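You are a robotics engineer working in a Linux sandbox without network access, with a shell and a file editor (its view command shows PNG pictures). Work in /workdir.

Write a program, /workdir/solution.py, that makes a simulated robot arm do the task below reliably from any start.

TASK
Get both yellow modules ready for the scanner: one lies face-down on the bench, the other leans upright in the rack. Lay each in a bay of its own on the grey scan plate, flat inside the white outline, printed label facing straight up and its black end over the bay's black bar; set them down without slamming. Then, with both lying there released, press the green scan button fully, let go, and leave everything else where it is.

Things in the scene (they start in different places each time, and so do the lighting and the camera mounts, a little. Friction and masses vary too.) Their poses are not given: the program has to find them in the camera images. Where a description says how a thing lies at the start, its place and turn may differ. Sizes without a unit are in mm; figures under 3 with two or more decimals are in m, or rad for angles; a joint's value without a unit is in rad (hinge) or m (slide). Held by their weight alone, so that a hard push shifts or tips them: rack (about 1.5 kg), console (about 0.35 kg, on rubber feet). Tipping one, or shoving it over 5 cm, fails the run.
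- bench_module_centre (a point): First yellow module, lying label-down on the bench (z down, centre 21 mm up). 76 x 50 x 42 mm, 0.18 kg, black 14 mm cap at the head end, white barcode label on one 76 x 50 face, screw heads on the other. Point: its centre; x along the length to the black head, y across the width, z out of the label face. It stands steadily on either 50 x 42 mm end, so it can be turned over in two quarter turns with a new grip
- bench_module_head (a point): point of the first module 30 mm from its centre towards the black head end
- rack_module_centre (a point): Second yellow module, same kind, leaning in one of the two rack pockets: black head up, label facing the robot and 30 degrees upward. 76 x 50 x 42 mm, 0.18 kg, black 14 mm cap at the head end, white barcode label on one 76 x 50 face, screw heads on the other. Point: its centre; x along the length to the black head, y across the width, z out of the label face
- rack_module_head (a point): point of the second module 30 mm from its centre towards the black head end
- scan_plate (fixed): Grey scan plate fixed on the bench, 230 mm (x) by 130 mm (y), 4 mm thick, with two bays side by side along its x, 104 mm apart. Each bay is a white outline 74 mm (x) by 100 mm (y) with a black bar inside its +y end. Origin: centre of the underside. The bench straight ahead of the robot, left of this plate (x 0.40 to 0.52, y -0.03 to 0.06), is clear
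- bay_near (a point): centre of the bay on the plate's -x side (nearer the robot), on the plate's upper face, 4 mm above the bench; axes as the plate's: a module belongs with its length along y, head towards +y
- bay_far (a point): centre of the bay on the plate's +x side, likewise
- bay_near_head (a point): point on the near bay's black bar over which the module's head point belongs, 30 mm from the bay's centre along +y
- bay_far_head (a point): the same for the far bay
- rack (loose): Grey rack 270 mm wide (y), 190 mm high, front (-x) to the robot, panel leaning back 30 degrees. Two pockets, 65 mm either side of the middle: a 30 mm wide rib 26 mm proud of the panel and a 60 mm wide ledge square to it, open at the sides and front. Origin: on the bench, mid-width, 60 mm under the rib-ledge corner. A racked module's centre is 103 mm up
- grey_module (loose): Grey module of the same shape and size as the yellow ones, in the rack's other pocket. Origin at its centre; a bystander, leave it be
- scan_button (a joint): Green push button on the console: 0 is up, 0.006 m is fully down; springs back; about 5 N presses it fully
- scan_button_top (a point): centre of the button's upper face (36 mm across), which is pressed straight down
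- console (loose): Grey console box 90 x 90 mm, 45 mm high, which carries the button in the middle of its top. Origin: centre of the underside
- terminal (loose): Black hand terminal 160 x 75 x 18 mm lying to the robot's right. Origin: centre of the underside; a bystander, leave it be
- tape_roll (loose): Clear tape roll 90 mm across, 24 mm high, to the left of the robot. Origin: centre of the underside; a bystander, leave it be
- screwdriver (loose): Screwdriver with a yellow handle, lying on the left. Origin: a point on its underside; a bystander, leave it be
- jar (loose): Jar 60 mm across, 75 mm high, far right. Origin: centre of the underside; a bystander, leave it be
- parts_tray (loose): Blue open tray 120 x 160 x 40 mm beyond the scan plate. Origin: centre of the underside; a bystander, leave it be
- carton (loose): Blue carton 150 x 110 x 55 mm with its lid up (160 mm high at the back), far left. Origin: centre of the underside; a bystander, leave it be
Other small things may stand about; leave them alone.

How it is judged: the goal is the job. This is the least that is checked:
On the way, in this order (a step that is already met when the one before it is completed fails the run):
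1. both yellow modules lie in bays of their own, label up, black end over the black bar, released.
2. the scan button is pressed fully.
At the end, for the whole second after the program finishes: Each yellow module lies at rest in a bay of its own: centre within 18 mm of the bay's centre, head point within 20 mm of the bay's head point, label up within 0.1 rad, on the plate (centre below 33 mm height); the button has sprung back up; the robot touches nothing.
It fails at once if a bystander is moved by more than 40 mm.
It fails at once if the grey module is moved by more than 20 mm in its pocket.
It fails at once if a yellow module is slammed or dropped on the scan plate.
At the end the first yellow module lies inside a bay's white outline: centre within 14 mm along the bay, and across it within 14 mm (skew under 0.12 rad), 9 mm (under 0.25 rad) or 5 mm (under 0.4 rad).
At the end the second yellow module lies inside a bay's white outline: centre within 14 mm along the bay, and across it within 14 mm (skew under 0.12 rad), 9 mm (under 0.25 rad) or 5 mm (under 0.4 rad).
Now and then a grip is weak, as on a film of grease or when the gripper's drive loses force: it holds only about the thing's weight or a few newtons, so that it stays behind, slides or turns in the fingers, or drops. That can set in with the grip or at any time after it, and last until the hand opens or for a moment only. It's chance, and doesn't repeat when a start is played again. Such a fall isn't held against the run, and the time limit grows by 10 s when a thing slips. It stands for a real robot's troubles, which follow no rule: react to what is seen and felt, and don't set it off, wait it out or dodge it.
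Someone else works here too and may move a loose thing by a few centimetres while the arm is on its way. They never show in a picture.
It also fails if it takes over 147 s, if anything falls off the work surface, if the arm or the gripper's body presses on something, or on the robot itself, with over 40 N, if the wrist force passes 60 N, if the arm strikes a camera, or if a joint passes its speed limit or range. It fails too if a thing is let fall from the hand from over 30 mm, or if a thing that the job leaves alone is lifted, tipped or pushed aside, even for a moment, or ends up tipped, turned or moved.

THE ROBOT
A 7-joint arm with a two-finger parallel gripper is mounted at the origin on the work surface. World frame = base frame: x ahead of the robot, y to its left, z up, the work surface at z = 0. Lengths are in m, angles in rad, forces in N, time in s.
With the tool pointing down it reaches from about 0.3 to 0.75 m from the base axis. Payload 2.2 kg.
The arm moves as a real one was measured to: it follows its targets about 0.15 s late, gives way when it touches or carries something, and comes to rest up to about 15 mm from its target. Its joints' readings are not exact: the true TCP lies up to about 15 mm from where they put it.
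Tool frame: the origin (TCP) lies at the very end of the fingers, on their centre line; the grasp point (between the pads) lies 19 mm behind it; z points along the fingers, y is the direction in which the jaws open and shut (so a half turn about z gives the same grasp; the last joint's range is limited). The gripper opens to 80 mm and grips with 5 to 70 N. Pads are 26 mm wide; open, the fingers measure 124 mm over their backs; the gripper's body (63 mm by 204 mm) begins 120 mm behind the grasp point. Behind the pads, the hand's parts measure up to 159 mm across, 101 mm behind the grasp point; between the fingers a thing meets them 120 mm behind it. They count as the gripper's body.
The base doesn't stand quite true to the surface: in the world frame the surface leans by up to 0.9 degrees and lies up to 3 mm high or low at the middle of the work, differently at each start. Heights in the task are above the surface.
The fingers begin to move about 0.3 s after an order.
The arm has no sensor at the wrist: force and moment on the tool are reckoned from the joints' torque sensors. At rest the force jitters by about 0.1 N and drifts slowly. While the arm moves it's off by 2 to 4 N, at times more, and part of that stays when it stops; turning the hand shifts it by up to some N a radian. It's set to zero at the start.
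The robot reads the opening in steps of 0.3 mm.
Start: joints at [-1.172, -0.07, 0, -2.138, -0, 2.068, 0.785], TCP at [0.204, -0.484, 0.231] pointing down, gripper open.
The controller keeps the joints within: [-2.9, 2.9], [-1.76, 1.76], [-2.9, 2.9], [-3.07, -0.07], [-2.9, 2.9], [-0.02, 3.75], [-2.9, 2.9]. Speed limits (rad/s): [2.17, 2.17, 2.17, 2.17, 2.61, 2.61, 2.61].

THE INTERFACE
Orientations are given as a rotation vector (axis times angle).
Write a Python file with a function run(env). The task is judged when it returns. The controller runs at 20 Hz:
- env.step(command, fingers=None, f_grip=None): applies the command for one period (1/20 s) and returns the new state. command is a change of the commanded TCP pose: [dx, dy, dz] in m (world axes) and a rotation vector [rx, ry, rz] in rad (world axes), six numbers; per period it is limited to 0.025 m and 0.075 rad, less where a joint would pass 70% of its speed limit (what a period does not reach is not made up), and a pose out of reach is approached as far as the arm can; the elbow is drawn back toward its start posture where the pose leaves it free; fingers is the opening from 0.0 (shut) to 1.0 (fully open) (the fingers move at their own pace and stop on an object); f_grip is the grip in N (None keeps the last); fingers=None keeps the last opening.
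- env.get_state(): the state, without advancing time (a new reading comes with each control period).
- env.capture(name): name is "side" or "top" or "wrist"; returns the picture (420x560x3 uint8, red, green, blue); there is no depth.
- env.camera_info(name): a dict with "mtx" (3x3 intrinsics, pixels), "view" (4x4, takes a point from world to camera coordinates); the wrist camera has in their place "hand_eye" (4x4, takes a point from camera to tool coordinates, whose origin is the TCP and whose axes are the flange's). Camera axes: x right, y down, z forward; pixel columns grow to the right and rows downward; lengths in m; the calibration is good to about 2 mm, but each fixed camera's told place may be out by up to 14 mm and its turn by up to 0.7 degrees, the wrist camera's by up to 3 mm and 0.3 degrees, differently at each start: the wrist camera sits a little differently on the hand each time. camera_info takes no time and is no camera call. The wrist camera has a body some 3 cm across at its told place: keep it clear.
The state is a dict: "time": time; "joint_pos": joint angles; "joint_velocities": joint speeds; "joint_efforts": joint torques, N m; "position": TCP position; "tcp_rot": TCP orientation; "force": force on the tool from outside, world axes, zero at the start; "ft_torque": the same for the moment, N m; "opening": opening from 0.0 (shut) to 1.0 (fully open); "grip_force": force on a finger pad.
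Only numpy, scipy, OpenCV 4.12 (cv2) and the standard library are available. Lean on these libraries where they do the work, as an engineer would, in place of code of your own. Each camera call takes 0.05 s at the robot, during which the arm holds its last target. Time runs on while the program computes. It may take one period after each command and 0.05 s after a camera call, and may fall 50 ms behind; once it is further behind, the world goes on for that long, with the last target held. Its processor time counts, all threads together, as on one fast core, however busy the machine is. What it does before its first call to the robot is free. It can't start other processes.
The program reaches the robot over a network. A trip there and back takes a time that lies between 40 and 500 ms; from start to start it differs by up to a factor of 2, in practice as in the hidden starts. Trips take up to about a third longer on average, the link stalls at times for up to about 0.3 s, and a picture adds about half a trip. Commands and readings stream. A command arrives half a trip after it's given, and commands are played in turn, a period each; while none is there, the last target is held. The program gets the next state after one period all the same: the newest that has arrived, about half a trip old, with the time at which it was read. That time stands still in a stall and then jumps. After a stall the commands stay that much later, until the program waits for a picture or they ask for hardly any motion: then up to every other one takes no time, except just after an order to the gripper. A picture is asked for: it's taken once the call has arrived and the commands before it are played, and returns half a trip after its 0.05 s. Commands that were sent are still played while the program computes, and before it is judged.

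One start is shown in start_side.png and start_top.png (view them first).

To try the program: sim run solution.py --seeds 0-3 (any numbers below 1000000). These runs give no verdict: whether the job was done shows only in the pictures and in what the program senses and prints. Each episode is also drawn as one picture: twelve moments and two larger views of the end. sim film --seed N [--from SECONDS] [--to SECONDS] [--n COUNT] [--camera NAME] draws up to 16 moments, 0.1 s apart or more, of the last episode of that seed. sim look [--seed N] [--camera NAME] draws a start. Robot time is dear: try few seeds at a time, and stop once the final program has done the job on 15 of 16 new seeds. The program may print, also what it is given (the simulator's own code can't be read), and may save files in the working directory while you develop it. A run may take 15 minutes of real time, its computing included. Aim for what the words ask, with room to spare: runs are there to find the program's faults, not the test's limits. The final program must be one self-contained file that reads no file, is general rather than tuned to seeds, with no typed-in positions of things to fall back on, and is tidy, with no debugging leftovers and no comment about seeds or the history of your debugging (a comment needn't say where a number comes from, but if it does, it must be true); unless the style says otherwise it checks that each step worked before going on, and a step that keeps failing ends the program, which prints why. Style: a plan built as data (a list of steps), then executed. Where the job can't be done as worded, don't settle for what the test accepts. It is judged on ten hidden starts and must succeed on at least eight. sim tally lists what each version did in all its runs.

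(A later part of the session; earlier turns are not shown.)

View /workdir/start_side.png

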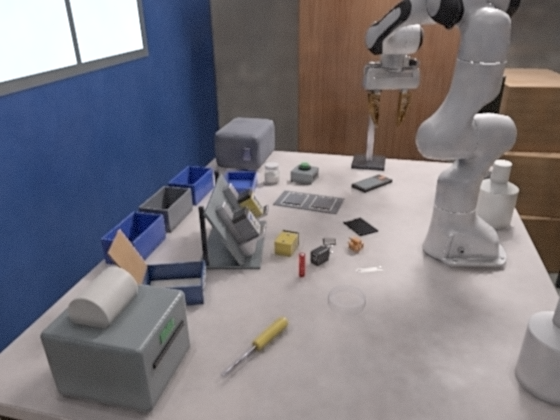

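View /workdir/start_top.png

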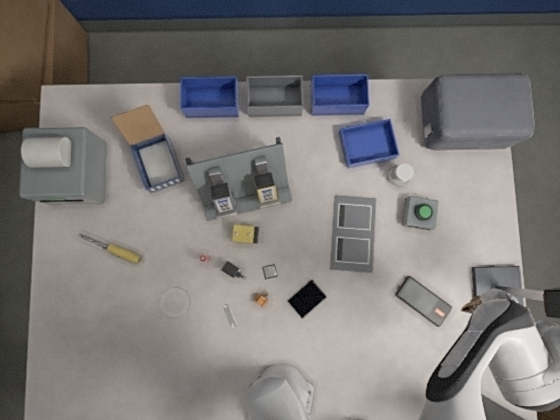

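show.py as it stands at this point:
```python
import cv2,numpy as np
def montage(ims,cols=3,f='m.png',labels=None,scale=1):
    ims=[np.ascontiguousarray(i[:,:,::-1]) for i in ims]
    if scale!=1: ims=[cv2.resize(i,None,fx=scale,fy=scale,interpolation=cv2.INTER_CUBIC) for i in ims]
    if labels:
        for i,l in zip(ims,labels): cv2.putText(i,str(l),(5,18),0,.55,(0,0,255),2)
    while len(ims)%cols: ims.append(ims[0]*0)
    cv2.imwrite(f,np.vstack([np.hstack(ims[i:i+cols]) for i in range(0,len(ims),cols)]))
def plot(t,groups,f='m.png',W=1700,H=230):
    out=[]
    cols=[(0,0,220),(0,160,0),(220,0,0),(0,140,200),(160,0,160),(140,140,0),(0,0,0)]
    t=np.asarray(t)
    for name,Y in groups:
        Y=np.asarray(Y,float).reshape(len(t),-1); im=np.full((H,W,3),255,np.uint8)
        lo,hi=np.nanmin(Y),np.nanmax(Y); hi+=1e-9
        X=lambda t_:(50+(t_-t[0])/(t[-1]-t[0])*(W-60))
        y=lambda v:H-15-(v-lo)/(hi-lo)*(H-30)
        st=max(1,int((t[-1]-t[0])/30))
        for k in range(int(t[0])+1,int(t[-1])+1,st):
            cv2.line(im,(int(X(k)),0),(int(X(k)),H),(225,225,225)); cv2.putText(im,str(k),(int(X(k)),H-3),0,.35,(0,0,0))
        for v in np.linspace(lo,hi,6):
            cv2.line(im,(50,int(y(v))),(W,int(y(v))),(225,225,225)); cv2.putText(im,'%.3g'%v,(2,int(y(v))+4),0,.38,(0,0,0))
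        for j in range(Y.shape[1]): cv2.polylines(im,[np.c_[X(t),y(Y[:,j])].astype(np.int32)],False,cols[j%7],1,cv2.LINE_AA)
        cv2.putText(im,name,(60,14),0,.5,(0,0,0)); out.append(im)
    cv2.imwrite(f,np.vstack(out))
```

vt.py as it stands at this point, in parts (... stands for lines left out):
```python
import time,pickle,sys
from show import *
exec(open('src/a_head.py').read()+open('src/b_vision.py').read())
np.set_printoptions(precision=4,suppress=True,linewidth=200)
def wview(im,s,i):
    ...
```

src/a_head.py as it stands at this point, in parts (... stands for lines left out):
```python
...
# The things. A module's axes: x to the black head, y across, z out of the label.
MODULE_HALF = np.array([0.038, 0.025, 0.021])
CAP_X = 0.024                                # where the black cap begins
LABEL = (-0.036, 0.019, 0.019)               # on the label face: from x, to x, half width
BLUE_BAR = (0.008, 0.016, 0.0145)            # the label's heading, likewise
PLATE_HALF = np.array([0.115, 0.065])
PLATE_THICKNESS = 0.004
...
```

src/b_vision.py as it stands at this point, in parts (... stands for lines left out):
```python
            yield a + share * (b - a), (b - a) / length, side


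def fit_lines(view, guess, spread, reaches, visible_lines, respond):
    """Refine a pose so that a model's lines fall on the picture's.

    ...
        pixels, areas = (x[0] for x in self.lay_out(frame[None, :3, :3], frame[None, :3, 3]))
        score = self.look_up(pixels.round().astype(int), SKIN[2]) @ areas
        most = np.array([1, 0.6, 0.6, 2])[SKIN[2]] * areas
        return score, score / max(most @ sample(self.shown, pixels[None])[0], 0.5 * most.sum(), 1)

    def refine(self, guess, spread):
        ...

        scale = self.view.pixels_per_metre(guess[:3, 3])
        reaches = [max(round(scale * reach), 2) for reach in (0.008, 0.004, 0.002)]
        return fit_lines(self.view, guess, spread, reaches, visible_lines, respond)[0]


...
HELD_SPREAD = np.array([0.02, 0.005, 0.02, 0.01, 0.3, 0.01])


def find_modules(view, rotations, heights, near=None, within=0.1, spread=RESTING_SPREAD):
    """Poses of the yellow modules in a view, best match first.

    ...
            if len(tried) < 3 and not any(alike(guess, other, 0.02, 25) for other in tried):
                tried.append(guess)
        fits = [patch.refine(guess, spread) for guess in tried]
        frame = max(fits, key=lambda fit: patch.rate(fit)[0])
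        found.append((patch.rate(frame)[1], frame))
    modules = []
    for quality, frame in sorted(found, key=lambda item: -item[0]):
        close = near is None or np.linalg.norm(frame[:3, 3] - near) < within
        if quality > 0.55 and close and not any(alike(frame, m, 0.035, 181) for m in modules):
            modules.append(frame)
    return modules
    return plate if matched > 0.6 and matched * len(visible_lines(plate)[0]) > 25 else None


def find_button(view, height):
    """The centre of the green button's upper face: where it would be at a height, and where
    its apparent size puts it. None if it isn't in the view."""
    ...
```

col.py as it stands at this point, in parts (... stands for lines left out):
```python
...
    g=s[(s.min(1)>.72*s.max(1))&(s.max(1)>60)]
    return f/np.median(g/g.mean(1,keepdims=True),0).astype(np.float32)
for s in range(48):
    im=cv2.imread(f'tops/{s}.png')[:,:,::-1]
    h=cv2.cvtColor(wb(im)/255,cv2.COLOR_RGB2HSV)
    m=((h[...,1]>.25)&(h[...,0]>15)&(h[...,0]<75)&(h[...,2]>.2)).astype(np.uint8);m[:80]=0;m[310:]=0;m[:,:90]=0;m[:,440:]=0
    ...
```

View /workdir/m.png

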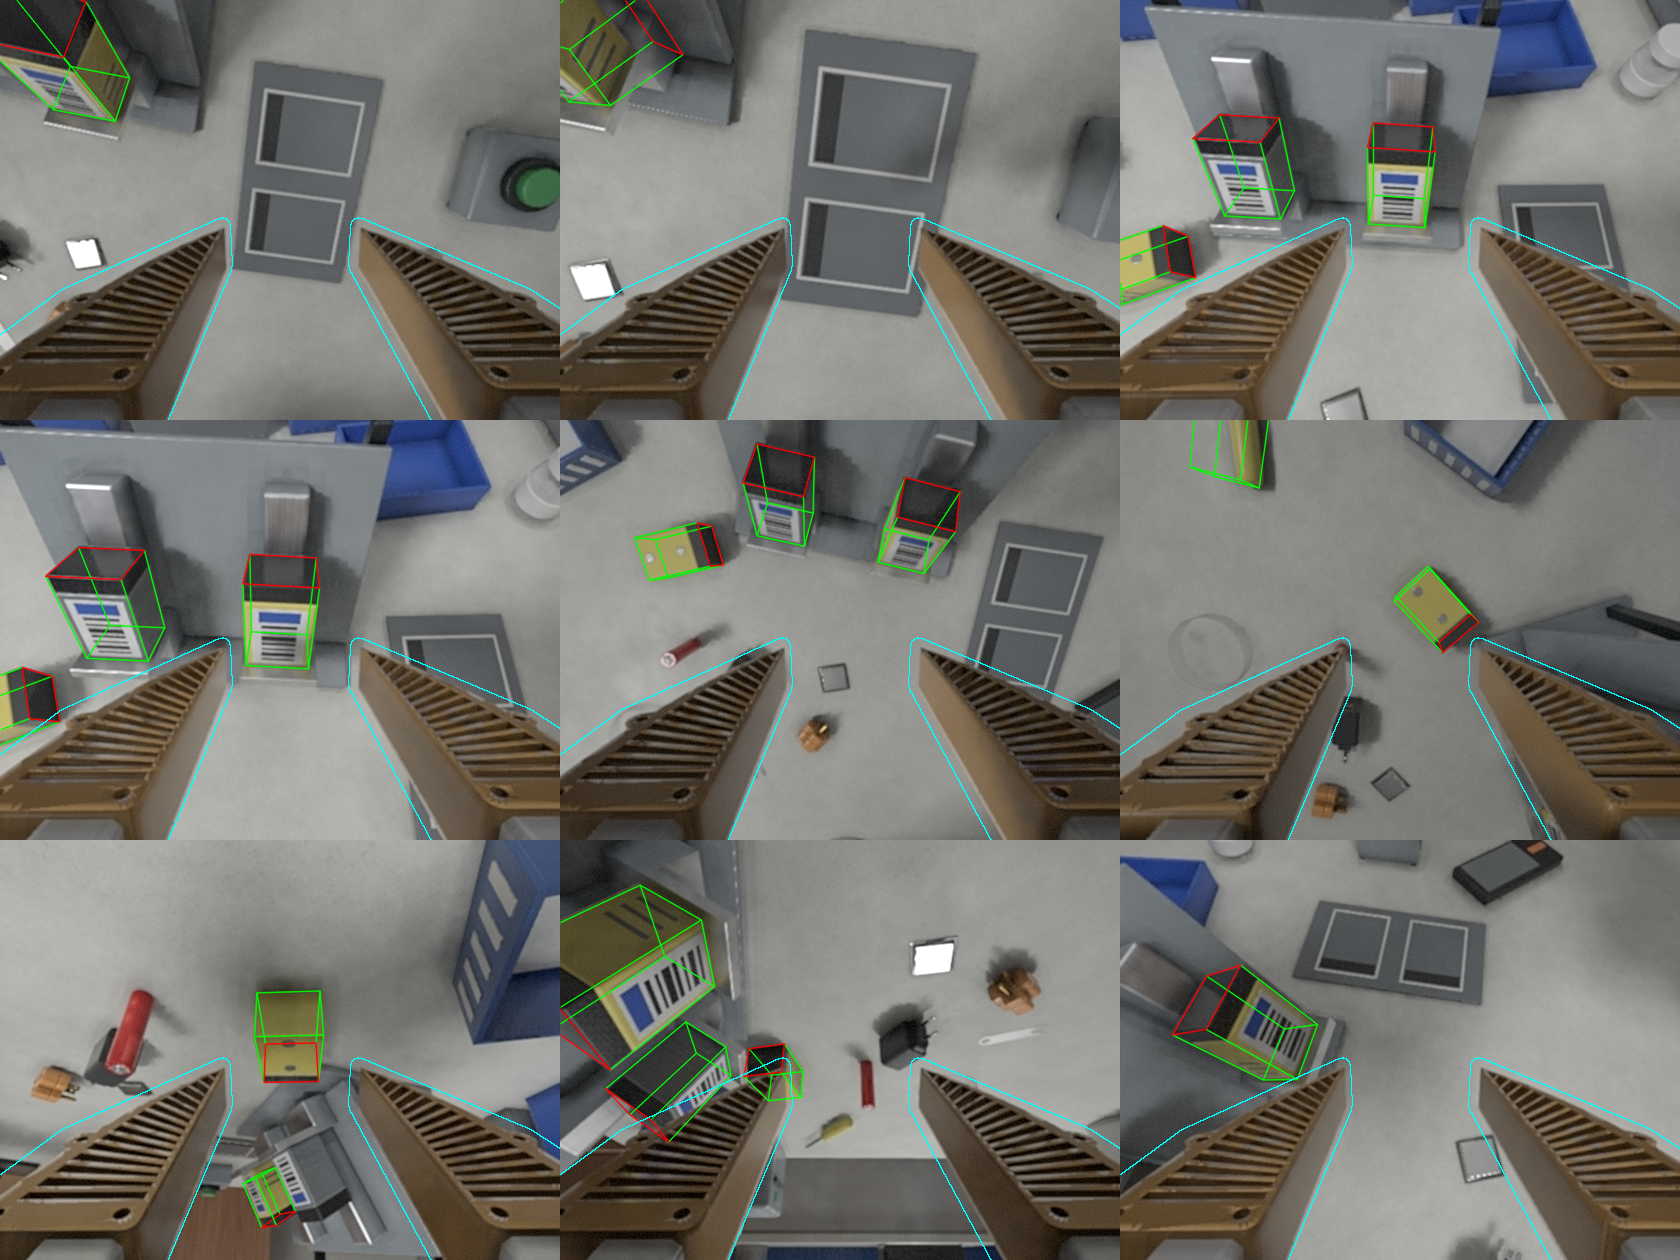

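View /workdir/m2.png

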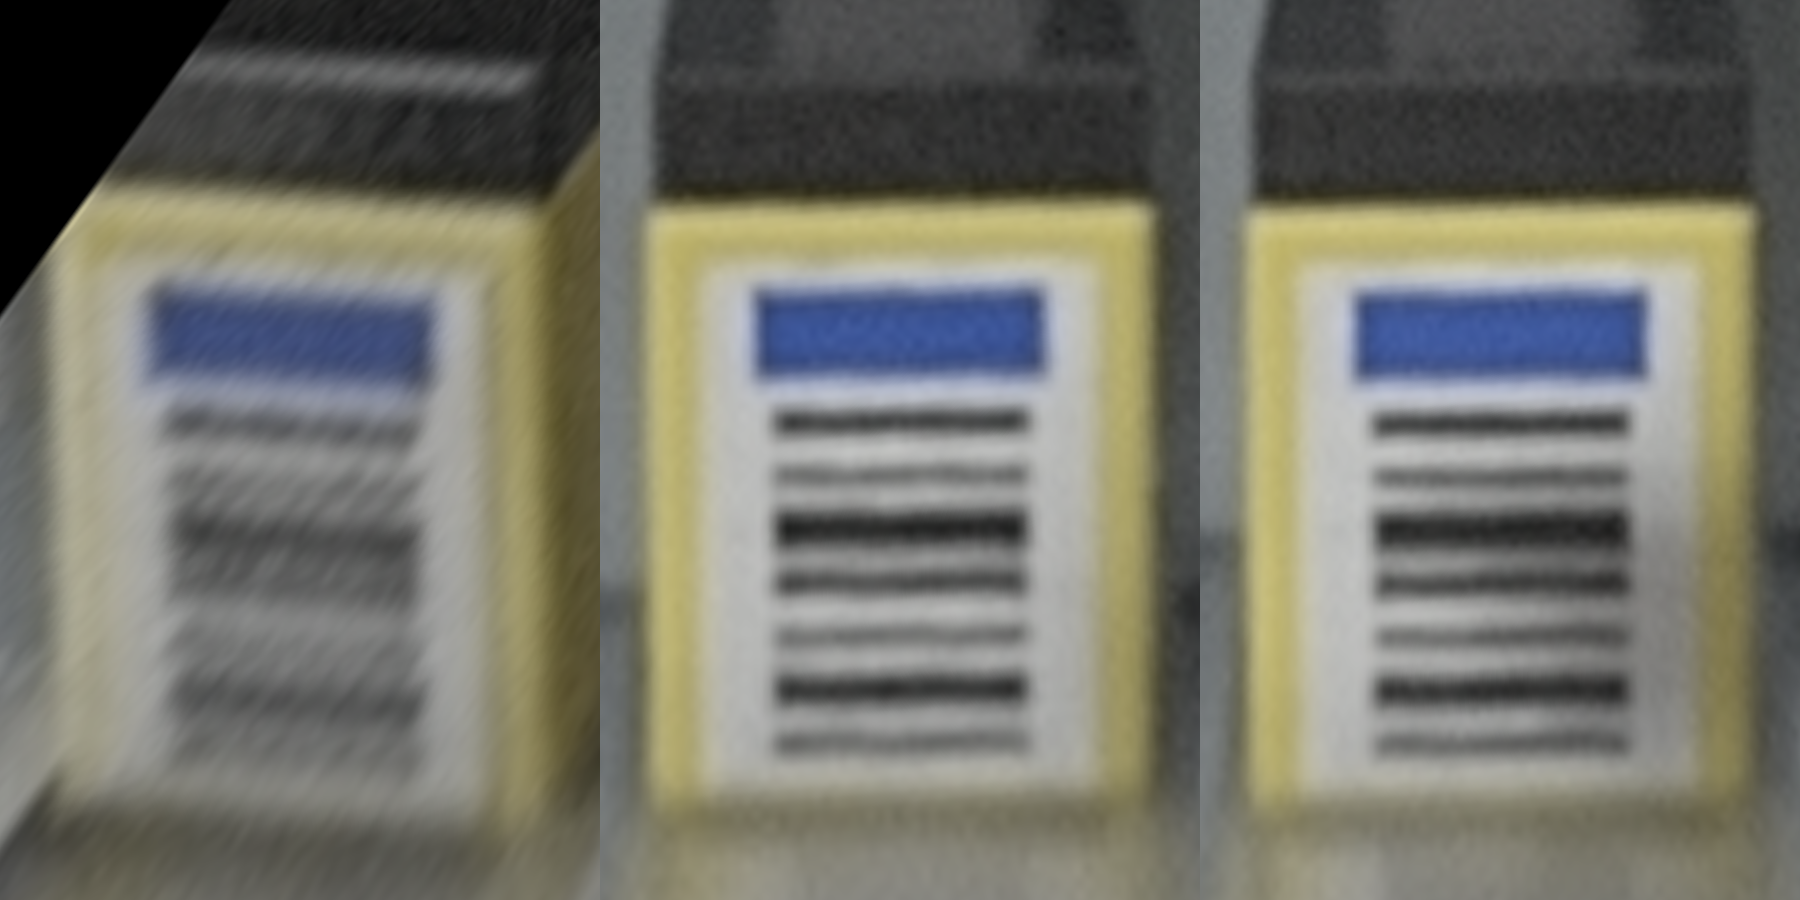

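```bash
cd /workdir; python3 - <<'E'
import re
s=open('src/a_head.py').read()
s=s.replace("LABEL = (-0.036, 0.019, 0.019) ","LABEL = (-0.036, 0.019, 0.020) ").replace("(0.008, 0.016, 0.0145)","(0.007, 0.016, 0.0145)")
open('src/a_head.py','w').write(s)
s=open('src/b_vision.py').read()
s=s.replace("visible_lines, respond)[0]","visible_lines, respond)")
s=s.replace("""        frame = max(fits, key=lambda fit: patch.rate(fit)[0])
        found.append((patch.rate(frame)[1], frame))
""","""        frame, matched = max(fits, key=lambda fit: patch.rate(fit[0])[0])
        if matched > 0.5:
            found.append((patch.rate(frame)[1], frame))
""")
s=s.replace("0.5 * most.sum(), 1)","0.7 * most.sum(), 1)")
open('src/b_vision.py','w').write(s)
E
cat > src/c_plan.py <<'E'

# ---------------------------------------------------------------- reach and clearance

def link_frames(joints):
    """The frames of the seven joints, then the tool's."""
    frames, frame = [], np.eye(4)
    for (a, d, quarters), angle in zip(LINKS, joints):
        c, s, ca, sa = np.cos(angle), np.sin(angle), 1 - abs(quarters), quarters
        frame = frame @ [[c, -s, 0, a], [s * ca, c * ca, -sa, -d * sa],
                         [s * sa, c * sa, ca, d * ca], [0, 0, 0, 1]]
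        frames.append(frame)
    return np.array(frames + [frame @ FLANGE_TO_TOOL])


FLANGE_TO_TOOL = pose(turn("z", -np.pi / 4), (0, 0, TOOL_LENGTH))
DOWN = turn("x", np.pi)


def waypoint(tool):
    """A tool pose as position, lean (a level rotation vector) and yaw. The yaw is unwrapped
    about the middle of the last joint's range, so that interpolation keeps inside it."""
    axis = np.array([tool[1, 2], -tool[0, 2], 0])
    lean = axis * np.arccos(np.clip(-tool[2, 2], -1, 1)) / max(np.linalg.norm(axis), 1e-9)
    upright = cv2.Rodrigues(-lean)[0] @ tool[:3, 0]
    middle = np.arctan2(tool[1, 3], tool[0, 3]) + np.pi / 4
    yaw = middle + (np.arctan2(upright[1], upright[0]) - middle + np.pi) % (2 * np.pi) - np.pi
    return np.array([*tool[:3, 3], *lean[:2], yaw])


def tool_pose(point):
    lean, yaw = (cv2.Rodrigues(np.array(v, float))[0] for v in ([*point[3:5], 0], [0, 0, point[5]]))
    return pose(lean @ yaw @ DOWN, point[:3])


def solve_joints(tool):
    """The joints that the controller would take for a tool pose, or None if out of reach."""
    joints = REST_JOINTS.copy()
    joints[0] = np.arctan2(tool[1, 3], tool[0, 3])
    joints[6] += joints[0] - waypoint(tool)[5]
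    for _ in range(20):
        frames = link_frames(joints)
        axes, tip = frames[:7, :3, 2], frames[7]
        error = np.concatenate([tool[:3, 3] - tip[:3, 3],
                                cv2.Rodrigues(tool[:3, :3] @ tip[:3, :3].T)[0].ravel()])
        if np.linalg.norm(error) < 0.003:
            return joints
        jacobian = np.vstack([np.cross(axes, tip[:3, 3] - frames[:7, :3, 3]).T, axes.T])
        pull = -0.5 * joints * (0, 0, 1, 0, 0, 0, 0)
        change = pull + jacobian.T @ np.linalg.solve(jacobian @ jacobian.T + 1e-4 * np.eye(6),
                                                     error - jacobian @ pull)
        joints = joints + change / max(np.abs(change).max() / 0.5, 1)
    return None


def hand_boxes(opening):
    """The hand's +y half as boxes: centre, half size, and clearance it may do without."""
    boxes = [(0, opening / 2 + thick / 2, -depth + 0.01, 0.013, thick / 2, 0.01, 0.012)
             for depth in np.arange(0.02, 0.13, 0.02) for thick in [min(0.43 * depth, 0.04)]]
    boxes += [(0, 0, -0.13, 0.02, 0.08, 0.012, 0),             # finger carriages
              (0, 0, -0.175, 0.032, 0.102, 0.036, 0),          # body
              (0.06, 0, -0.19, 0.028, 0.025, 0.025, 0),        # camera
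              (0, 0, -0.29, 0.048, 0.048, 0.08, 0)]            # last link
    return np.array(boxes)


MODULE_BOX = np.array([(0, 0, 0, *MODULE_HALF, 0.008)])
MODULE_POINTS = box_points(-MODULE_HALF, MODULE_HALF, 0.013)


def clearance(frame, boxes, obstacles):
    """The least gap between obstacle points and boxes that are mirrored in a frame's y."""
    local = (obstacles - frame[:3, 3]) @ frame[:3, :3]
    local[:, 1] = np.abs(local[:, 1])
    low, high = (boxes[:, :3] - boxes[:, 3:6]).min(0), (boxes[:, :3] + boxes[:, 3:6]).max(0)
    local = local[((local > low - 0.04) & (local < high + 0.04)).all(1)]
    outside = np.maximum(np.abs(local[:, None] - boxes[:, :3]) - boxes[:, 3:6], 0)
    gaps = np.sqrt((outside ** 2).sum(-1))
    return np.min(gaps + np.minimum(boxes[:, 6], 2 * gaps), initial=0.04)


def rack_points(rack):
    """The rack as obstacle points: foot, rear posts, panel, and each pocket's rib and ledge."""
    upright = [box_points((-0.045, -0.135, 0), (0.125, 0.135, 0.008), 0.02),
               box_points((0.11, -0.135, 0.18), (0.125, 0.135, 0.19))]
    leaning = [box_points((-0.04, -0.135, -0.026), (0.165, 0.135, -0.026))]
    for y in (-POCKET_Y, POCKET_Y):
        leaning += [box_points((0, y - 0.015, 0), (0.135, y + 0.015, 0)),
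                    box_points((0, y - 0.03, -0.026), (0, y + 0.03, 0.056))]
    leaning = transform(pose(RACKED, (0, 0, 0.06)), np.vstack(leaning))
    return transform(rack, np.vstack(upright + [leaning]))


def clutter_points(view, known_hulls):
    """Obstacle points for the dark or coloured things in the top picture, other than known ones.
    The picture has no depth, so their heights go by colour and size."""
    hue, saturation, _ = cv2.split(cv2.cvtColor(view.rgb, cv2.COLOR_RGB2HSV))
    coloured = (saturation > 0.24) & (view.grey > 0.15)
    heights = np.where(coloured | (view.grey < 0.4), 0.03, 0)
    heights[coloured & ((hue < 15) | (hue > 190))] = 0.065               # red or blue
    for pixels in blobs(coloured & (hue > 15) & (hue < 37), least_area=450):
        heights[pixels[:, 1], pixels[:, 0]] = 0.16                       # the carton's lid
    heights[view.mask(known_hulls, margin=4)] = 0
    heights[cv2.morphologyEx(np.uint8(heights > 0), cv2.MORPH_OPEN, np.ones((2, 2))) == 0] = 0
    layers = [np.argwhere(heights >= level)[:, ::-1] for level in (0.03, 0.065, 0.16, 0.16)]
    points = np.vstack([view.cast(pixels, height)
                        for pixels, height in zip(layers, (0.03, 0.065, 0.11, 0.16))])
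    points = points[(np.abs(points[:, :2] - (0.5, 0)) < (0.33, 0.55)).all(1)]
    points = points[np.unique(np.floor(points / 0.014), axis=0, return_index=True)[1]]
    return np.vstack([points, points[points[:, 2] < 0.04] - (0, 0, 0.02)])


# ---------------------------------------------------------------- planning

GRIP_SETBACK = 0.014          # of the grasp point from a module's centre, to keep the tips up
RELEASE_OPENING = 0.068
MAX_LEAN = np.radians(59)
WANTED_GAP = 0.035
ONE_STEP = 10.0               # the cost of a pick or a put


@dataclass
class Step:
    """One entry of the plan. The action is the name of the Job method that carries it out."""
    action: str
    module: str = ""
    grip: np.ndarray = None   # pick: the tool's pose in the module's frame
    place: str = ""           # put: a bay, or the turning spot
    pose: np.ndarray = None   # put: the module's pose there

    def __str__(self):
        return " ".join(filter(None, [self.action, self.module, self.place and "-> " + self.place]))


def make_grips():
    """Grips across a module's width or thickness, from all round."""
    grips = []
    for jaw, degrees in itertools.product([*np.eye(3)[1:], *-np.eye(3)[1:]], range(5, 360, 10)):
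        approach = Rotation.from_rotvec(jaw * degrees, degrees=True).apply((1, 0, 0))
        grips.append(pose(np.column_stack([np.cross(jaw, approach), jaw, approach]),
                          approach * (GRASP_POINT - GRIP_SETBACK)))
    return np.array(grips)


GRIPS = make_grips()
SPOT_TURNS = np.concatenate([yawed(RESTING_FACES[4:], range(0, 360, 15)),
                             yawed(RESTING_FACES[:4], range(0, 360, 45))])


def turning_spots(floor):
    """Poses in which a module can be set down on the clear patch of bench for a new grip."""
    (near, right), (far, left) = CLEAR_PATCH
    places = grid(np.linspace(near + 0.02, far - 0.04, 3), [right + 0.033, left - 0.033])
    return [pose(r, (*xy, floor + half_height(r))) for xy in places for r in SPOT_TURNS]


def hover_height(module):
    return half_height(module) + 0.04


def hand_cost(module, grip, obstacles, opening=MAX_OPENING):
    """What it costs, in clearance and reach, to take or leave a module with a grip."""
    tool = module @ grip
    hover = raised(tool, hover_height(module))
    boxes = hand_boxes(opening)
    gap = min(clearance(tool, boxes, obstacles), clearance(hover, boxes, obstacles))
    joints = solve_joints(tool) if gap > 0.003 and -tool[2, 2] > np.cos(MAX_LEAN + 0.1) else None
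    if joints is None:
        return np.inf
    slack = np.min(np.abs(JOINT_RANGE - joints)) if (np.ptp(np.sign(JOINT_RANGE - joints), 0)).all() else 0
    if slack < 0.06:
        return np.inf
    wrist = link_frames(joints)[4, :3, 3]
    gap = min(gap, wrist[2] - 0.09, np.linalg.norm(obstacles - wrist, axis=1).min() - 0.09)
    return (20 * (max(WANTED_GAP - gap, 0) / 0.025) ** 3 + 60 * max(0.25 - slack, 0) ** 2
            + 40 * max(abs(wrist[1]) - 0.48, 0))


def plan_moves(name, module, held_with, bay, plate, obstacles):
    """The cheapest picks and puts that bring a module into a bay, and their cost.

    Resting poses and grips are the nodes of a graph; an edge joins those that go together.
    The costly checks are only made on the edges of what is so far the shortest path.
    If the module is in the hand, held_with is its grip and the path starts from there.
    """
    floor = plate[2, 3] - PLATE_THICKNESS
    rests = np.array([bay_pose(plate, bay), *turning_spots(floor)]
                     + ([module] if held_with is None else []))
    grips = GRIPS if held_with is None else np.array([*GRIPS, held_with])
    ups = rests[:, 2, :3] @ grips[:, :3, :3]             # world z in the tool: grip, rest, axis
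    grip_ids, rest_ids = np.nonzero((-ups[..., 2] > np.cos(MAX_LEAN)) & (abs(ups[..., 1]) < 0.3))
    lean = np.arccos(np.clip(-ups[grip_ids, rest_ids, 2], -1, 1))
    facing = np.einsum("nij,nj->ni", rests[rest_ids, :2, :3], grips[grip_ids, :3, 0])
    yaw_off = np.abs(np.angle((facing @ (1, 1j)) * np.exp(-1.4j)))
    head_up = rests[rest_ids, 2, 0] > 0.95               # shows the camera little yellow
    costs = (ONE_STEP + 0.7 * (lean / (np.pi / 4)) ** 4 + 0.6 * yaw_off + 0.4 * head_up
             + 3 * rests[rest_ids, 0, 3])
    grip_nodes = len(rests) + grip_ids
    edge_of = {ends: edge for edge, ends in enumerate(zip(rest_ids.tolist(), grip_nodes.tolist()))}
    size = len(rests) + len(grips)
    start = len(rests) - 1 if held_with is None else size - 1
    checked = set()
    while True:
        graph = csr_matrix((costs, (rest_ids, grip_nodes)), (size, size))
        totals, onward = dijkstra(graph, directed=False, indices=0, return_predecessors=True)
        if not np.isfinite(totals[start]):
            return None, np.inf
        path = [start]
        while path[-1] != 0:
            path.append(int(onward[path[-1]]))
        unchecked = {edge_of[min(ends), max(ends)] for ends in zip(path, path[1:])} - checked
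        if not unchecked:
            break
        for edge in unchecked:
            rest, grip = rests[rest_ids[edge]], grips[grip_ids[edge]]
            if rest_ids[edge] != start and clearance(rest, MODULE_BOX, obstacles) < 0.02:
                costs[rest_ids == rest_ids[edge]] = np.inf
            else:
                opening = RELEASE_OPENING if rest_ids[edge] == 0 else MAX_OPENING
                costs[edge] += hand_cost(rest, grip, obstacles, opening)
        checked |= unchecked
    return [Step("pick", name, grip=grips[node - len(rests)]) if node >= len(rests) else
            Step("put", name, place="turning spot" if node else bay, pose=rests[node])
            for node in path[1:]], totals[start]


def trajectory(points, speed, spin=1.0, ramp=8):
    """Tool poses, one per period, along a chain of waypoints, with eased ends and corners."""
    points = np.array(points)
    legs = np.diff(points, axis=0)
    times = np.maximum(np.linalg.norm(legs[:, :3], axis=1) / speed,
                       np.linalg.norm(legs[:, 3:], axis=1) / spin)
    times = np.concatenate([[0], np.cumsum(times + 1e-6)])
    clock = np.arange(-ramp, np.ceil(times[-1] / PERIOD) + ramp) * PERIOD
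    window = np.hanning(ramp + 2)[1:-1]
    columns = [np.convolve(np.interp(clock, times, column), window / window.sum(), "valid")
               for column in points.T]
    return [tool_pose(point) for point in np.transpose(columns)[2:]]


def plan_route(start, goal, obstacles, opening, held_with=None):
    """The lowest of a few routes between two tool poses that keeps clear of the obstacles."""
    boxes = hand_boxes(opening)

    def gap(tool):
        hand = clearance(tool, boxes, obstacles)
        if held_with is None:
            return hand
        return min(hand, clearance(tool @ np.linalg.inv(held_with), MODULE_BOX, obstacles))

    first, last = waypoint(start), waypoint(goal)
    enough = min(WANTED_GAP, gap(start), gap(goal)) - 0.004
    speed = 0.35 if held_with is None else 0.28
    routes = []
    for rise, pull in sorted(itertools.product((0, 0.03, 0.06, 0.1, 0.15), (0, 0.04, 0.08)), key=sum):
        over = np.array([first, (first + last) / 2, last])
        over[1, :2] *= 1 - pull / np.linalg.norm(over[1, :2])
        if rise:
            over[:, 2] = np.maximum(over[:, 2], min(first[2], last[2]) + rise)
        route = trajectory([first, *over, last], speed)
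        routes.append((min(map(gap, route[::2])), route))
        if routes[-1][0] >= enough:
            break
    return max(routes, key=lambda item: item[0])[1]

E
cat > src/d_job.py <<'E'

# ---------------------------------------------------------------- the arm

class Arm:
    """Streams poses to the controller. Its readings arrive late and it rests a little off its
    target, so fine moves are made relative to the pose read at rest."""

    def __init__(self, env):
        self.env = env
        self.state = env.get_state()
        self.sent = self.pose()
        self.opening = MAX_OPENING
        self.trips = []
        self.held_width = None

    def pose(self):
        return pose(Rotation.from_rotvec(self.state["tcp_rot"]).as_matrix(), self.state["position"])

    def width(self):
        return self.state["opening"] * MAX_OPENING

    def lag(self):
        """Periods from giving a command to reading its effect."""
        return round((np.median(self.trips) + 0.2) / PERIOD)

    def send(self, tool):
        spin = cv2.Rodrigues(tool[:3, :3] @ self.sent[:3, :3].T)[0].ravel()
        self.state = self.env.step(np.concatenate([tool[:3, 3] - self.sent[:3, 3], spin]),
                                   fingers=self.opening / MAX_OPENING, f_grip=GRIP_FORCE)
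        self.sent = tool
        if self.held_width and self.width() < self.held_width - 0.008:
            self.held_width = None
            raise StepFailed("the module slipped out of the fingers")

    def wait(self, periods):
        for _ in range(periods):
            self.send(self.sent)

    def wait_until(self, condition, seconds):
        for _ in range(round(seconds / PERIOD)):
            if condition():
                return True
            self.wait(1)
        return False

    def still(self):
        return np.abs(self.state["joint_velocities"]).max() < 0.05

    def follow(self, route, force_limit=25.0):
        """Run along a route; on meeting something, back off to where the arm was before."""
        before = self.state["force"].copy()
        trail = [self.sent] * (self.lag() + 3)
        for tool in route:
            self.send(tool)
            trail.append(tool)
            if np.linalg.norm(self.state["force"] - before) > force_limit:
                for back in trail[-2:-self.lag() - 5:-1]:
                    self.send(back)
                raise StepFailed("the hand met something")
            before += 0.02 * (self.state["force"] - before)

    def corrected(self, tool):
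        """The waypoint to send so that the arm, now at rest, ends up at a pose."""
        return waypoint(tool) + waypoint(self.sent) - waypoint(self.pose())

    def descend(self, tool, speed=0.1):
        """From rest, line up over a pose and go straight down to it."""
        first, last = waypoint(self.sent), self.corrected(tool)
        lined_up = last.copy()
        lined_up[2] = first[2] - min(0.015, (first[2] - last[2]) / 2)
        self.follow(trajectory([first, lined_up, last], speed, ramp=6), force_limit=14)

    def rise(self, height):
        self.follow(trajectory([waypoint(self.sent), waypoint(raised(self.sent, height))], 0.12))

    def settle(self):
        self.wait(self.lag())
        self.wait_until(self.still, 1.0)

    def creep(self, tool, depth, speed, force):
        """From rest, line up over a pose and creep down, to at most some depth below it, until
        something pushes back with a force. Returns whether anything did."""
        first, last = waypoint(self.sent), self.corrected(raised(tool, -depth))
        before = self.state["force"][2]
        periods = max(round((first[2] - last[2]) / speed / PERIOD), 1)
        felt = 0
        for period in range(1, periods + 2 * self.lag()):
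            point = first + (last - first) * min(period / 6, 1)
            point[2] = max(first[2] - period * speed * PERIOD, last[2])
            self.send(tool_pose(point))
            felt = felt + 1 if self.state["force"][2] - before > force else 0
            if felt >= 2:
                return True
        return False

    def ease_off(self, height):
        for tool in [raised(self.sent, height * share) for share in (0.4, 0.8, 1.0)]:
            self.send(tool)

    def grip(self, width):
        self.opening = 0.0
        closed = self.wait_until(lambda: self.state["grip_force"] > 0.7 * GRIP_FORCE
                                 or self.width() < width - 0.008, 2.5)
        if not closed or abs(self.width() - width) > 0.005:
            raise StepFailed(f"the grip is wrong: {1000 * self.width():.0f} mm wide, "
                             f"{self.state['grip_force']:.0f} N")
        self.held_width = width

    def open(self, opening):
        self.opening, self.held_width = opening, None
        if not self.wait_until(lambda: self.width() > opening - 0.006, 3.0):
            raise StepFailed("the fingers don't open")

    def picture(self, name):
        before = self.env.get_state()["time"]
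        image = self.env.capture(name)
        self.state = self.env.get_state()
        self.trips.append(np.clip((self.state["time"] - before - PERIOD) / 1.5, 0.05, 0.7))
        return image

    def look_from_above(self):
        info = self.env.camera_info("top")
        return View(self.picture("top"), info["mtx"], np.linalg.inv(info["view"]))

    def look(self):
        """The wrist camera's view, once the arm has come to rest."""
        self.wait(7)
        image = self.picture("wrist")
        tool, info = self.pose(), self.env.camera_info("wrist")
        if not self.held_width and not alike(tool, self.sent, 0.03, 5):
            self.sent = tool                 # the controller cut the last move short
        finger = FINGER_OUTLINE + (0, self.width() / 2, 0)
        return View(image, info["mtx"], tool @ info["hand_eye"],
                    [transform(tool, finger * (1, side, 1)) for side in (1, -1)])


# ---------------------------------------------------------------- the job

RACK_MODULE, BENCH_MODULE = "rack module", "bench module"
ANY_RESTING = yawed(RESTING_FACES, range(0, 360, 15))
ANY_RACKED = yawed([RACKED], range(-45, 46, 15))
CREEP_SPEED = 0.016
TOUCH_FORCE = 4.0
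PRESS_FORCE = 9.0


def is_racked(module):
    return 0.6 < module[2, 0] < 0.95


def bay_of(module, plate):
    """The bay in whose outline a module lies flat, label up and head over the bar, or None."""
    for bay in BAY_X:
        offset = np.linalg.inv(bay_pose(plate, bay)) @ module
        corners = transform(offset, box_corners(MODULE_HALF))
        inside = (np.abs(corners[:, :2]) < BAY_HALF[::-1] - 0.003).all()
        if inside and offset[0, 0] > 0.98 and offset[2, 2] > np.cos(0.1):
            return bay
    return None


def vantage(point, height, yaw=None, lean=0.0):
    """A tool pose from which the wrist camera sees a point clear of the fingers."""
    yaw = np.arctan2(point[1], point[0]) if yaw is None else yaw
    rotation = turn("z", yaw) @ turn("y", -lean)
    return pose(rotation @ DOWN, point + rotation @ (-0.03, 0, height))


class Job:
    """What is known of the scene, the plan that follows from it, and the steps' actions."""

    def __init__(self, env):
        self.arm = Arm(env)
        self.surveys = ["survey_bench", "survey_plate", "survey_rack"]       # still to be made
        self.top_view = self.plate = self.button = self.rack = self.grey_module = None
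        self.top_error = np.zeros(3)         # from the top camera's places to the arm's
        self.clutter = np.zeros((0, 3))
        self.modules = {}                    # name: pose when last seen
        self.bays = {}                       # name: bay, once it lies there
        self.lost = None                     # name of a module that isn't where it was
        self.held = self.held_with = None    # name and grip of the module in the hand
        self.done = False

    def make_plan(self):
        """The steps still to do, as far as they can be told from what is known."""
        if self.surveys:
            return [Step(survey) for survey in self.surveys]
        if self.lost:
            return [Step("search", self.lost)]
        names = sorted((name for name in (RACK_MODULE, BENCH_MODULE) if name not in self.bays),
                       key=lambda name: name != self.held)
        free = [bay for bay in BAY_X if bay not in self.bays.values()]
        options = [self.plan_transfers(names, bays) for bays in itertools.permutations(free)]
        steps, cost = min(options, key=lambda option: option[1])
        if not np.isfinite(cost):
            raise StepFailed("there is no way to a bay that keeps the hand clear")
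        return steps + [Step("inspect"), Step("press")]

    def plan_transfers(self, names, bays):
        steps, total, modules = [], 0.0, dict(self.modules)
        for name, bay in zip(names, bays):
            module = modules.pop(name)
            moves, cost = plan_moves(name, module, self.held_with if name == self.held else None,
                                     bay, self.plate, self.obstacles(modules.values()))
            if moves is None:
                return [], np.inf
            steps, total = steps + moves, total + cost
            modules[name] = bay_pose(self.plate, bay)
        return steps, total

    def clear_up(self):
        """After a failed step, leave the hand either holding its module or open and lifted."""
        arm = self.arm
        if self.held and not arm.held_width:
            self.modules[self.held] = arm.pose() @ np.linalg.inv(self.held_with)
            self.lost, self.held, self.held_with = self.held, None, None
        if not self.held and arm.opening == 0 and arm.width() > 0.01:
            arm.open(MAX_OPENING)
        if self.plate is not None:
            arm.rise(max(self.floor() + 0.1 - arm.sent[2, 3], 0.01))

    # What is where.

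    def floor(self):
        return self.plate[2, 3] - PLATE_THICKNESS

    def obstacles(self, modules):
        points = [self.clutter] + [transform(module, MODULE_POINTS) for module in modules]
        points.append(self.button + box_points((-0.05, -0.05, -0.04), (0.05, 0.05, 0), 0.02))
        if self.rack is not None:
            points += [rack_points(self.rack), transform(self.grey_module, MODULE_POINTS)]
        return np.vstack(points)

    def others(self, name):
        return [module for other, module in self.modules.items() if other != name]

    def modules_in(self, view, near=None, within=0.1):
        """The modules in a view, however they lie."""
        heights = np.concatenate([half_height(ANY_RESTING), [RACK_MODULE_HEIGHT] * len(ANY_RACKED)])
        return find_modules(view, np.concatenate([ANY_RESTING, ANY_RACKED]),
                            self.floor() + heights, near, within)

    def see_module(self, view, name):
        """Find a module again near where it was; failing that it counts as lost."""
        expected = self.modules[name]
        found = (find_modules(view, expected[None, :3, :3], expected[2, 3], expected[:3, 3], 0.03,
                              least_quality=0.8)
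                 or self.modules_in(view, expected[:3, 3], 0.08))
        if not found:
            self.lost = name
            raise StepFailed("the module isn't where it was")
        module = self.modules[name] = min(found, key=lambda m: difference(m, expected)[0])
        if is_racked(module):
            self.rack, self.grey_module = find_rack(view, module) or (self.rack, self.grey_module)
        return module

    def see_held(self, view):
        """Measure the grip on the module in the hand. Returns whether it has changed."""
        expected = np.linalg.inv(self.held_with)
        view = view.relative_to(self.arm.pose())
        for turns, quality in (([0], 0.8), (range(0, 360, 10), 0.55)):
            rotations = np.array([turn("y", np.radians(d)) @ expected[:3, :3] for d in turns])
            found = find_modules(view, rotations, expected[2, 3], expected[:3, 3], 0.05,
                                 HELD_SPREAD, quality)
            if found:
                self.held_with = np.linalg.inv(found[0])
                return not alike(found[0], expected, 0.006, 6)
        raise StepFailed("the module in the hand can't be made out")

    def see_plate(self, view, within=0.025):
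        """Refresh the plate's pose, and that of the modules on it. Returns whether it showed."""
        modules = list(self.modules.values())
        if self.held:
            modules = self.others(self.held) + [self.arm.pose() @ np.linalg.inv(self.held_with)]
        plate = fit_plate(view, self.plate, modules, within)
        if plate is not None:
            self.plate = plate
            self.modules.update({name: bay_pose(plate, bay) for name, bay in self.bays.items()})
        return plate is not None

    def travel(self, tool):
        opening = self.arm.held_width or max(self.arm.opening, self.arm.width())
        self.arm.follow(plan_route(self.arm.sent, tool, self.obstacles(self.others(self.held)),
                                   opening, self.held_with))

    def over_plate(self):
        return vantage(self.plate[:3, 3], 0.17, np.arctan(self.plate[1, 0] / self.plate[0, 0]))

    # The steps.

    def survey_bench(self, _):
        view = self.top_view = self.arm.look_from_above()
        self.plate = search_plate(view)
        buttons = find_button(view, BUTTON_HEIGHT)
        modules = find_modules(view, yawed([LABEL_DOWN], range(0, 360, 15)), MODULE_HALF[2])
        if self.plate is None or not buttons or not modules:
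            raise StepFailed("the top camera doesn't show plate, button and bench module")
        self.button, self.modules[BENCH_MODULE] = buttons[0], modules[0]
        self.surveys.pop(0)

    def survey_plate(self, _):
        self.travel(self.over_plate())
        rough = self.plate
        if not self.see_plate(self.arm.look(), within=0.045):
            raise StepFailed("the wrist camera doesn't show the bays")
        self.top_error = self.plate[:3, 3] - rough[:3, 3]
        self.button = self.button + self.top_error
        self.modules[BENCH_MODULE] = shifted(self.modules[BENCH_MODULE], self.top_error)
        self.surveys.pop(0)

    def survey_rack(self, _):
        ahead = np.array([*CLEAR_PATCH.mean(0), self.floor()])
        self.arm.rise(0.02)
        self.travel(pose(turn("y", -0.35) @ DOWN, ahead + (0.02, 0.03, 0.245)))
        view = self.arm.look()
        for module in find_modules(view, ANY_RACKED, self.floor() + RACK_MODULE_HEIGHT):
            if found := find_rack(view, module):
                self.modules[RACK_MODULE], (self.rack, self.grey_module) = module, found
                break
        else:
            raise StepFailed("the wrist camera doesn't show the rack's two modules")
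        known = [rack_points(self.rack), transform(self.plate, box_corners([*PLATE_HALF, 0]))]
        known += [transform(module, box_corners(MODULE_HALF + 0.004))
                  for module in self.modules.values()]
        self.clutter = self.top_error + clutter_points(
            self.top_view, [points - self.top_error for points in known])
        self.surveys.pop(0)

    def search(self, step):
        """Look for a lost module: where it was last, where the top camera hints, then around."""
        def unknown(modules):
            return [m for m in modules if not any(alike(m, other, 0.035, 181)
                                                  for other in self.others(step.module))]

        self.arm.opening = MAX_OPENING
        last = self.modules[step.module][:3, 3]
        places = [last + (x, y, 0) for x, y in ((0, 0), (-0.1, -0.12), (-0.1, 0.12), (0.06, 0))]
        for place in places[:]:
            for hinted in (False, True):
                reach = np.linalg.norm(place[:2])
                place = np.array([*place[:2] * np.clip(reach, 0.36, 0.65) / reach, self.floor()])
                self.travel(vantage(place, 0.23))
                if found := unknown(self.modules_in(self.arm.look())):
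                    self.modules[step.module], self.lost = found[0], None
                    return
                hints = [] if hinted else unknown(
                    [shifted(m, self.top_error) for m in self.modules_in(self.arm.look_from_above())])
                if not hints:
                    break
                place = hints[0][:3, 3]
        raise StepFailed("the module is nowhere to be seen")

    def pick(self, step):
        arm, name, grip = self.arm, step.module, step.grip
        planned = self.modules[name]
        arm.opening = MAX_OPENING
        self.travel(raised(planned @ grip, hover_height(planned)))
        module = self.see_module(arm.look(), name)
        costs = [hand_cost(m, grip, self.obstacles(self.others(name))) for m in (planned, module)]
        if not alike(module, planned, 0.03, 15) or costs[1] > costs[0] + ONE_STEP / 2:
            raise StepFailed("the module lies otherwise than planned")

        arm.descend(raised(module @ grip, 0.008))
        closer = self.see_module(arm.look(), name)
        if not alike(closer, module, 0.012, 10):
            raise StepFailed("the module has moved")
        arm.descend(closer @ grip, speed=0.05)
        arm.grip(2 * np.abs(grip[:3, 1]) @ MODULE_HALF)
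        centred = np.linalg.inv(arm.pose()) @ closer
        self.held, self.held_with = name, np.linalg.inv(pose(grip[:3, :3].T, centred[:3, 3] * (1, 0, 1)))

        arm.rise(hover_height(closer))
        if self.see_held(arm.look()):
            self.set_down(closer, gap=0.006)
            self.see_module(arm.look(), name)
            raise StepFailed("the module slid in the fingers, so it was put back")

    def put(self, step):
        arm, name, in_bay = self.arm, step.module, step.place in BAY_X
        target = bay_pose(self.plate, step.place) if in_bay else step.pose
        for _ in range(3):
            self.travel(raised(target @ self.held_with, hover_height(target)))
            view = arm.look()
            slid = self.see_held(view)
            measured = in_bay and self.see_plate(view)
            if measured:
                target = bay_pose(self.plate, step.place)
            if not slid:
                break
            cost = hand_cost(target, self.held_with, self.obstacles(self.others(name)),
                             RELEASE_OPENING)
            if cost > 2 * ONE_STEP:
                raise StepFailed("the module turned in the fingers")
        self.set_down(target, gap=0.007 if measured else 0.018)

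        view = arm.look()
        module = self.see_module(view, name)
        if in_bay:
            self.see_plate(view, within=0.01)
            if bay_of(module, self.plate) != step.place:
                raise StepFailed("the module isn't lying properly in its bay")
            self.bays[name] = step.place
        elif not alike(module, target, 0.03, 15):
            raise StepFailed("the module isn't standing as it was set down")

    def set_down(self, target, gap):
        """Lower the held module to a gap above a pose, feel for the surface, let go and lift."""
        arm, tool = self.arm, target @ self.held_with
        arm.descend(raised(tool, gap), speed=0.08)
        arm.settle()
        if not arm.creep(tool, gap + 0.006, CREEP_SPEED, TOUCH_FORCE):
            raise StepFailed("no surface was felt under the module")
        arm.ease_off(CREEP_SPEED * PERIOD * (arm.lag() - 2))
        self.modules[self.held] = arm.pose() @ np.linalg.inv(self.held_with)
        self.held = self.held_with = None
        arm.open(RELEASE_OPENING)
        arm.rise(hover_height(target))

    def inspect(self, _):
        self.arm.opening = MAX_OPENING
        self.travel(self.over_plate())
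        view = self.arm.look()
        if not self.see_plate(view):
            raise StepFailed("the wrist camera doesn't show the bays")
        for name, bay in list(self.bays.items()):
            del self.bays[name]
            module = self.see_module(view, name)
            if bay_of(module, self.plate) != bay:
                raise StepFailed(f"the {name} isn't lying properly in its bay")
            self.bays[name] = bay
            offset = np.linalg.inv(bay_pose(self.plate, bay)) @ module
            print(f"{name}: in the {bay}, {1000 * offset[0, 3]:+.1f} mm along, "
                  f"{1000 * offset[1, 3]:+.1f} mm across, {offset[1, 0]:+.3f} rad skew")

    def press(self, _):
        arm = self.arm
        arm.opening = 0.0
        for _ in range(3):
            self.travel(vantage(self.button, 0.06))
            found = find_button(arm.look(), self.button[2])
            if not found:
                raise StepFailed("the wrist camera doesn't show the button")
            before, self.button = self.button, found[1]
            if np.linalg.norm(self.button - before) < 0.02:
                break
        tool = pose(vantage(self.button, 0)[:3, :3], self.button)
        arm.descend(raised(tool, 0.01))
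        arm.settle()
        unloaded = arm.state["force"][2]
        felt = arm.creep(tool, 0.035, CREEP_SPEED, PRESS_FORCE)
        arm.settle()
        force, tip = arm.state["force"][2] - unloaded, arm.pose()[:3, 3] - self.button
        arm.rise(0.08)
        if not felt or force < PRESS_FORCE or not alike(pose(position=tip), raised(np.eye(4), -BUTTON_TRAVEL), 0.012, 1):
            raise StepFailed(f"the button didn't go down as it should ({force:.0f} N)")
        arm.settle()
        print(f"button: pressed with {force:.0f} N, {-1000 * tip[2]:.0f} mm down, and let go")
        self.done = True


MOST_FAILURES = 4


def run(env):
    job, failures = Job(env), Counter()
    while not job.done:
        step = Step("plan")
        try:
            for step in job.make_plan():
                print(f"{job.arm.state['time']:5.1f} s  {step}")
                getattr(job, step.action)(step)
        except StepFailed as failure:
            failures[step.action, step.module] += 1
            print(f"{job.arm.state['time']:5.1f} s  {step} failed: {failure}")
            if failures[step.action, step.module] >= MOST_FAILURES:
                print(f"Giving up: '{step}' keeps failing: {failure}")
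                return
            job.clear_up()
    print(f"{job.arm.state['time']:5.1f} s  done")
E
python3 - <<'E'
s=open('src/b_vision.py').read()
s=s.replace("def find_modules(view, rotations, heights, near=None, within=0.1, spread=RESTING_SPREAD):","def find_modules(view, rotations, heights, near=None, within=0.1, spread=RESTING_SPREAD,\n                 least_quality=0.55):")
s=s.replace("        if quality > 0.55 and close and not any(alike(frame, m, 0.035, 181) for m in modules):","        if (quality > least_quality and close\n                and not any(alike(frame, other, 0.035, 181) for other in modules)):")
open('src/b_vision.py','w').write(s)
E
cat > build.sh <<'E'
cat src/a_head.py src/b_vision.py src/c_plan.py src/d_job.py > solution.py
cat solution.py src/z_dev.py > dev.py
E
cat > src/z_dev.py <<'E'

# ---- development logging
import pickle, time as _t, traceback
_run = run
class _Env:
    def __init__(s, env): s.e=env; s.log=[]; s.pics=[]; s.job=None; s.marks=[]
    def step(s, c, fingers=None, f_grip=None):
        st=s.e.step(c,fingers=fingers,f_grip=f_grip); s.log.append((st,s.job.arm.sent,fingers)); return st
    def get_state(s): return s.e.get_state()
    def camera_info(s,n): return s.e.camera_info(n)
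    def capture(s,n):
        im=s.e.capture(n); s.pics.append([n,im,s.e.get_state(),s.e.camera_info(n),[]]); return im
def run(env):
    E=_Env(env); g=globals()
    init=Job.__init__
    def ini(self,e): E.job=self; init(self,e)
    Job.__init__=ini
    def wrap(name):
        f=g[name]
        def w(*a,**k):
            t=_t.process_time(); r=f(*a,**k)
            E.pics[-1][4].append((name,a[0].camera,a[1:],k,r,_t.process_time()-t)); return r
        g[name]=w
    for n in('find_modules','fit_plate','find_button','find_rack'): wrap(n)
    mp=Job.make_plan
    def mk(self):
        t=_t.process_time(); r=mp(self)
        E.marks.append(('plan',self.arm.state['time'],_t.process_time()-t,[dict(s.__dict__) for s in r],{k:copy.copy(v) for k,v in self.__dict__.items() if k not in('arm','top_view')})); return r
    Job.make_plan=mk
    cr=Arm.creep
    def creep(self,tool,*a):
        i=len(E.log); r=cr(self,tool,*a); E.marks.append(('creep',i,len(E.log),tool,r)); return r
    Arm.creep=creep
    try: _run(E)
    except Exception: print(traceback.format_exc())
    finally:
        fn='/workdir/d/r_%d.pkl'%(int(_t.time()*1000)%10**9)
        try: E.capture('top')
        except BaseException: pass
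        pickle.dump((E.log,E.pics,E.marks),open(fn,'wb')); print(fn,'lag',E.job.arm.lag())
E
sh build.sh; cat > t_top.py <<'E'
from solution import *
from show import *
import pickle,time
np.set_printoptions(precision=3,suppress=True,linewidth=200)
log,pics=pickle.load(open('d/p1.pkl','rb'));i=pics[0][4]
out=[];L=[]
for s in range(48):
    im=np.ascontiguousarray(cv2.imread(f'tops/{s}.png')[:,:,::-1])
    v=View(im,i['mtx'],np.linalg.inv(i['view']));t=time.time()
    p=search_plate(v);b=find_button(v,.06);ms=find_modules(v,yawed([LABEL_DOWN],range(0,360,15)),.021)
    yaw=lambda m:round(np.degrees(np.arctan2(m[1,0],m[0,0])))
    print(s,p[:2,3],yaw(p),b and b[0][:2],[(m[:3,3],yaw(m)) for m in ms],round(time.time()-t,2))
    L.append((p,b,ms))
pickle.dump(L,open('d/layouts.pkl','wb'))
E
python3 t_top.py
```

```text
0 [ 0.435 -0.222] -8 [ 0.444 -0.437] [] 0.23
1 [ 0.483 -0.162] 16 [ 0.471 -0.527] [] 0.68
2 [ 0.501 -0.276] 4 [ 0.445 -0.501] [] 0.26
3 [ 0.411 -0.327] -4 [ 0.479 -0.49 ] [(array([0.548, 0.241, 0.02 ]), -109)] 0.18
4 [ 0.528 -0.156] -8 [ 0.554 -0.314] [] 0.21
5 [ 0.465 -0.204] -8 [ 0.464 -0.36 ] [(array([0.504, 0.298, 0.02 ]), -89)] 0.21
6 [ 0.444 -0.339] -4 [ 0.449 -0.508] [(array([0.533, 0.159, 0.02 ]), -69)] 0.2
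7 [ 0.489 -0.21 ] -12 [ 0.436 -0.541] [(array([0.552, 0.194, 0.02 ]), -101)] 0.2
8 [ 0.477 -0.282] 0 [ 0.457 -0.453] [] 0.2
9 [ 0.474 -0.294] 8 [ 0.467 -0.487] [(array([0.466, 0.328, 0.02 ]), -82)] 0.19
10 [ 0.588 -0.135] -4 [ 0.547 -0.331] [] 0.21
11 [ 0.492 -0.33 ] -12 [ 0.419 -0.488] [(array([0.367, 0.253, 0.019]), -89)] 0.2
12 [ 0.522 -0.195] -4 [ 0.575 -0.383] [] 0.23
13 [ 0.63  -0.111] 8 [ 0.517 -0.357] [(array([0.419, 0.366, 0.021]), -106)] 0.22
14 [ 0.369 -0.333] -20 [ 0.579 -0.404] [(array([0.501, 0.109, 0.02 ]), -62)] 0.21
15 [ 0.441 -0.276] -24 [ 0.488 -0.484] [(array([0.535, 0.334, 0.021]), -97)] 0.21
16 [ 0.408 -0.3  ] -4 None [(array([0.449, 0.053, 0.019]), -114)] 0.2
17 [ 0.6   -0.192] 12 [ 0.598 -0.394] [(array([0.45 , 0.271, 0.021]), -109)] 0.2
18 [ 0.456 -0.237] -16 [ 0.558 -0.461] [] 0.19
19 [ 0.411 -0.306] -28 None [] 0.27
20 [ 0.504 -0.237] 4 [ 0.542 -0.471] [] 0.21
21 [ 0.396 -0.279] -24 [ 0.487 -0.474] [(array([0.518, 0.313, 0.021]), -93)] 0.18
22 [ 0.501 -0.18 ] 16 [ 0.616 -0.408] [(array([0.47 , 0.291, 0.022]), -101)] 0.21
23 [ 0.468 -0.261] -12 [ 0.568 -0.426] [] 0.21
24 [ 0.561 -0.135] 8 [ 0.516 -0.385] [] 0.21
25 [ 0.447 -0.3  ] -4 [ 0.491 -0.504] [] 0.18
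26 [ 0.546 -0.141] 12 [ 0.463 -0.418] [(array([0.435, 0.299, 0.018]), -86)] 0.21
27 [ 0.474 -0.258] -16 [ 0.503 -0.514] [] 0.21
28 [ 0.405 -0.324] -28 [ 0.428 -0.529] [(array([0.559, 0.205, 0.02 ]), -124)] 0.19
29 [ 0.585 -0.168] 0 [ 0.513 -0.548] [] 0.26
30 [ 0.498 -0.204] 12 [ 0.558 -0.351] [(array([0.521, 0.12 , 0.021]), -128)] 0.22
31 [ 0.408 -0.273] -8 [ 0.533 -0.433] [] 0.17
32 [ 0.588 -0.135] -8 [ 0.558 -0.321] [(array([0.49 , 0.145, 0.019]), -100)] 0.22
33 [ 0.498 -0.231] -8 [ 0.605 -0.403] [] 0.22
34 [ 0.57  -0.102] 20 [ 0.421 -0.464] [] 0.18
35 [ 0.456 -0.228] 16 [ 0.519 -0.432] [(array([0.463, 0.302, 0.021]), -91)] 0.19
36 [ 0.507 -0.192] -4 [ 0.451 -0.485] [(array([0.412, 0.221, 0.02 ]), -70)] 0.18
37 [ 0.441 -0.276] 4 [ 0.443 -0.538] [(array([0.504, 0.195, 0.021]), -95)] 0.2
38 [ 0.477 -0.234] -4 [ 0.532 -0.427] [(array([0.367, 0.265, 0.02 ]), -61)] 0.23
39 [ 0.534 -0.207] 0 [ 0.496 -0.359] [(array([0.417, 0.293, 0.019]), -71)] 0.17
40 [ 0.453 -0.261] -24 [ 0.479 -0.465] [(array([0.367, 0.262, 0.022]), -95)] 0.21
41 [ 0.501 -0.279] 0 [ 0.48  -0.457] [(array([0.431, 0.222, 0.021]), -108)] 0.17
42 [ 0.456 -0.27 ] -4 [ 0.531 -0.474] [] 0.17
43 [ 0.507 -0.18 ] 12 [ 0.505 -0.466] [(array([0.487, 0.33 , 0.021]), -99)] 0.19
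44 [ 0.456 -0.219] 8 [ 0.544 -0.384] [(array([0.422, 0.211, 0.02 ]), -99)] 0.2
45 [ 0.531 -0.288] -8 [ 0.588 -0.45 ] [(array([0.526, 0.268, 0.02 ]), -95)] 0.19
46 [ 0.516 -0.282] -8 None [(array([0.458, 0.158, 0.021]), 64)] 0.19
47 [ 0.495 -0.237] -4 [ 0.532 -0.529] [(array([0.404, 0.298, 0.022]), -81)] 0.16
```

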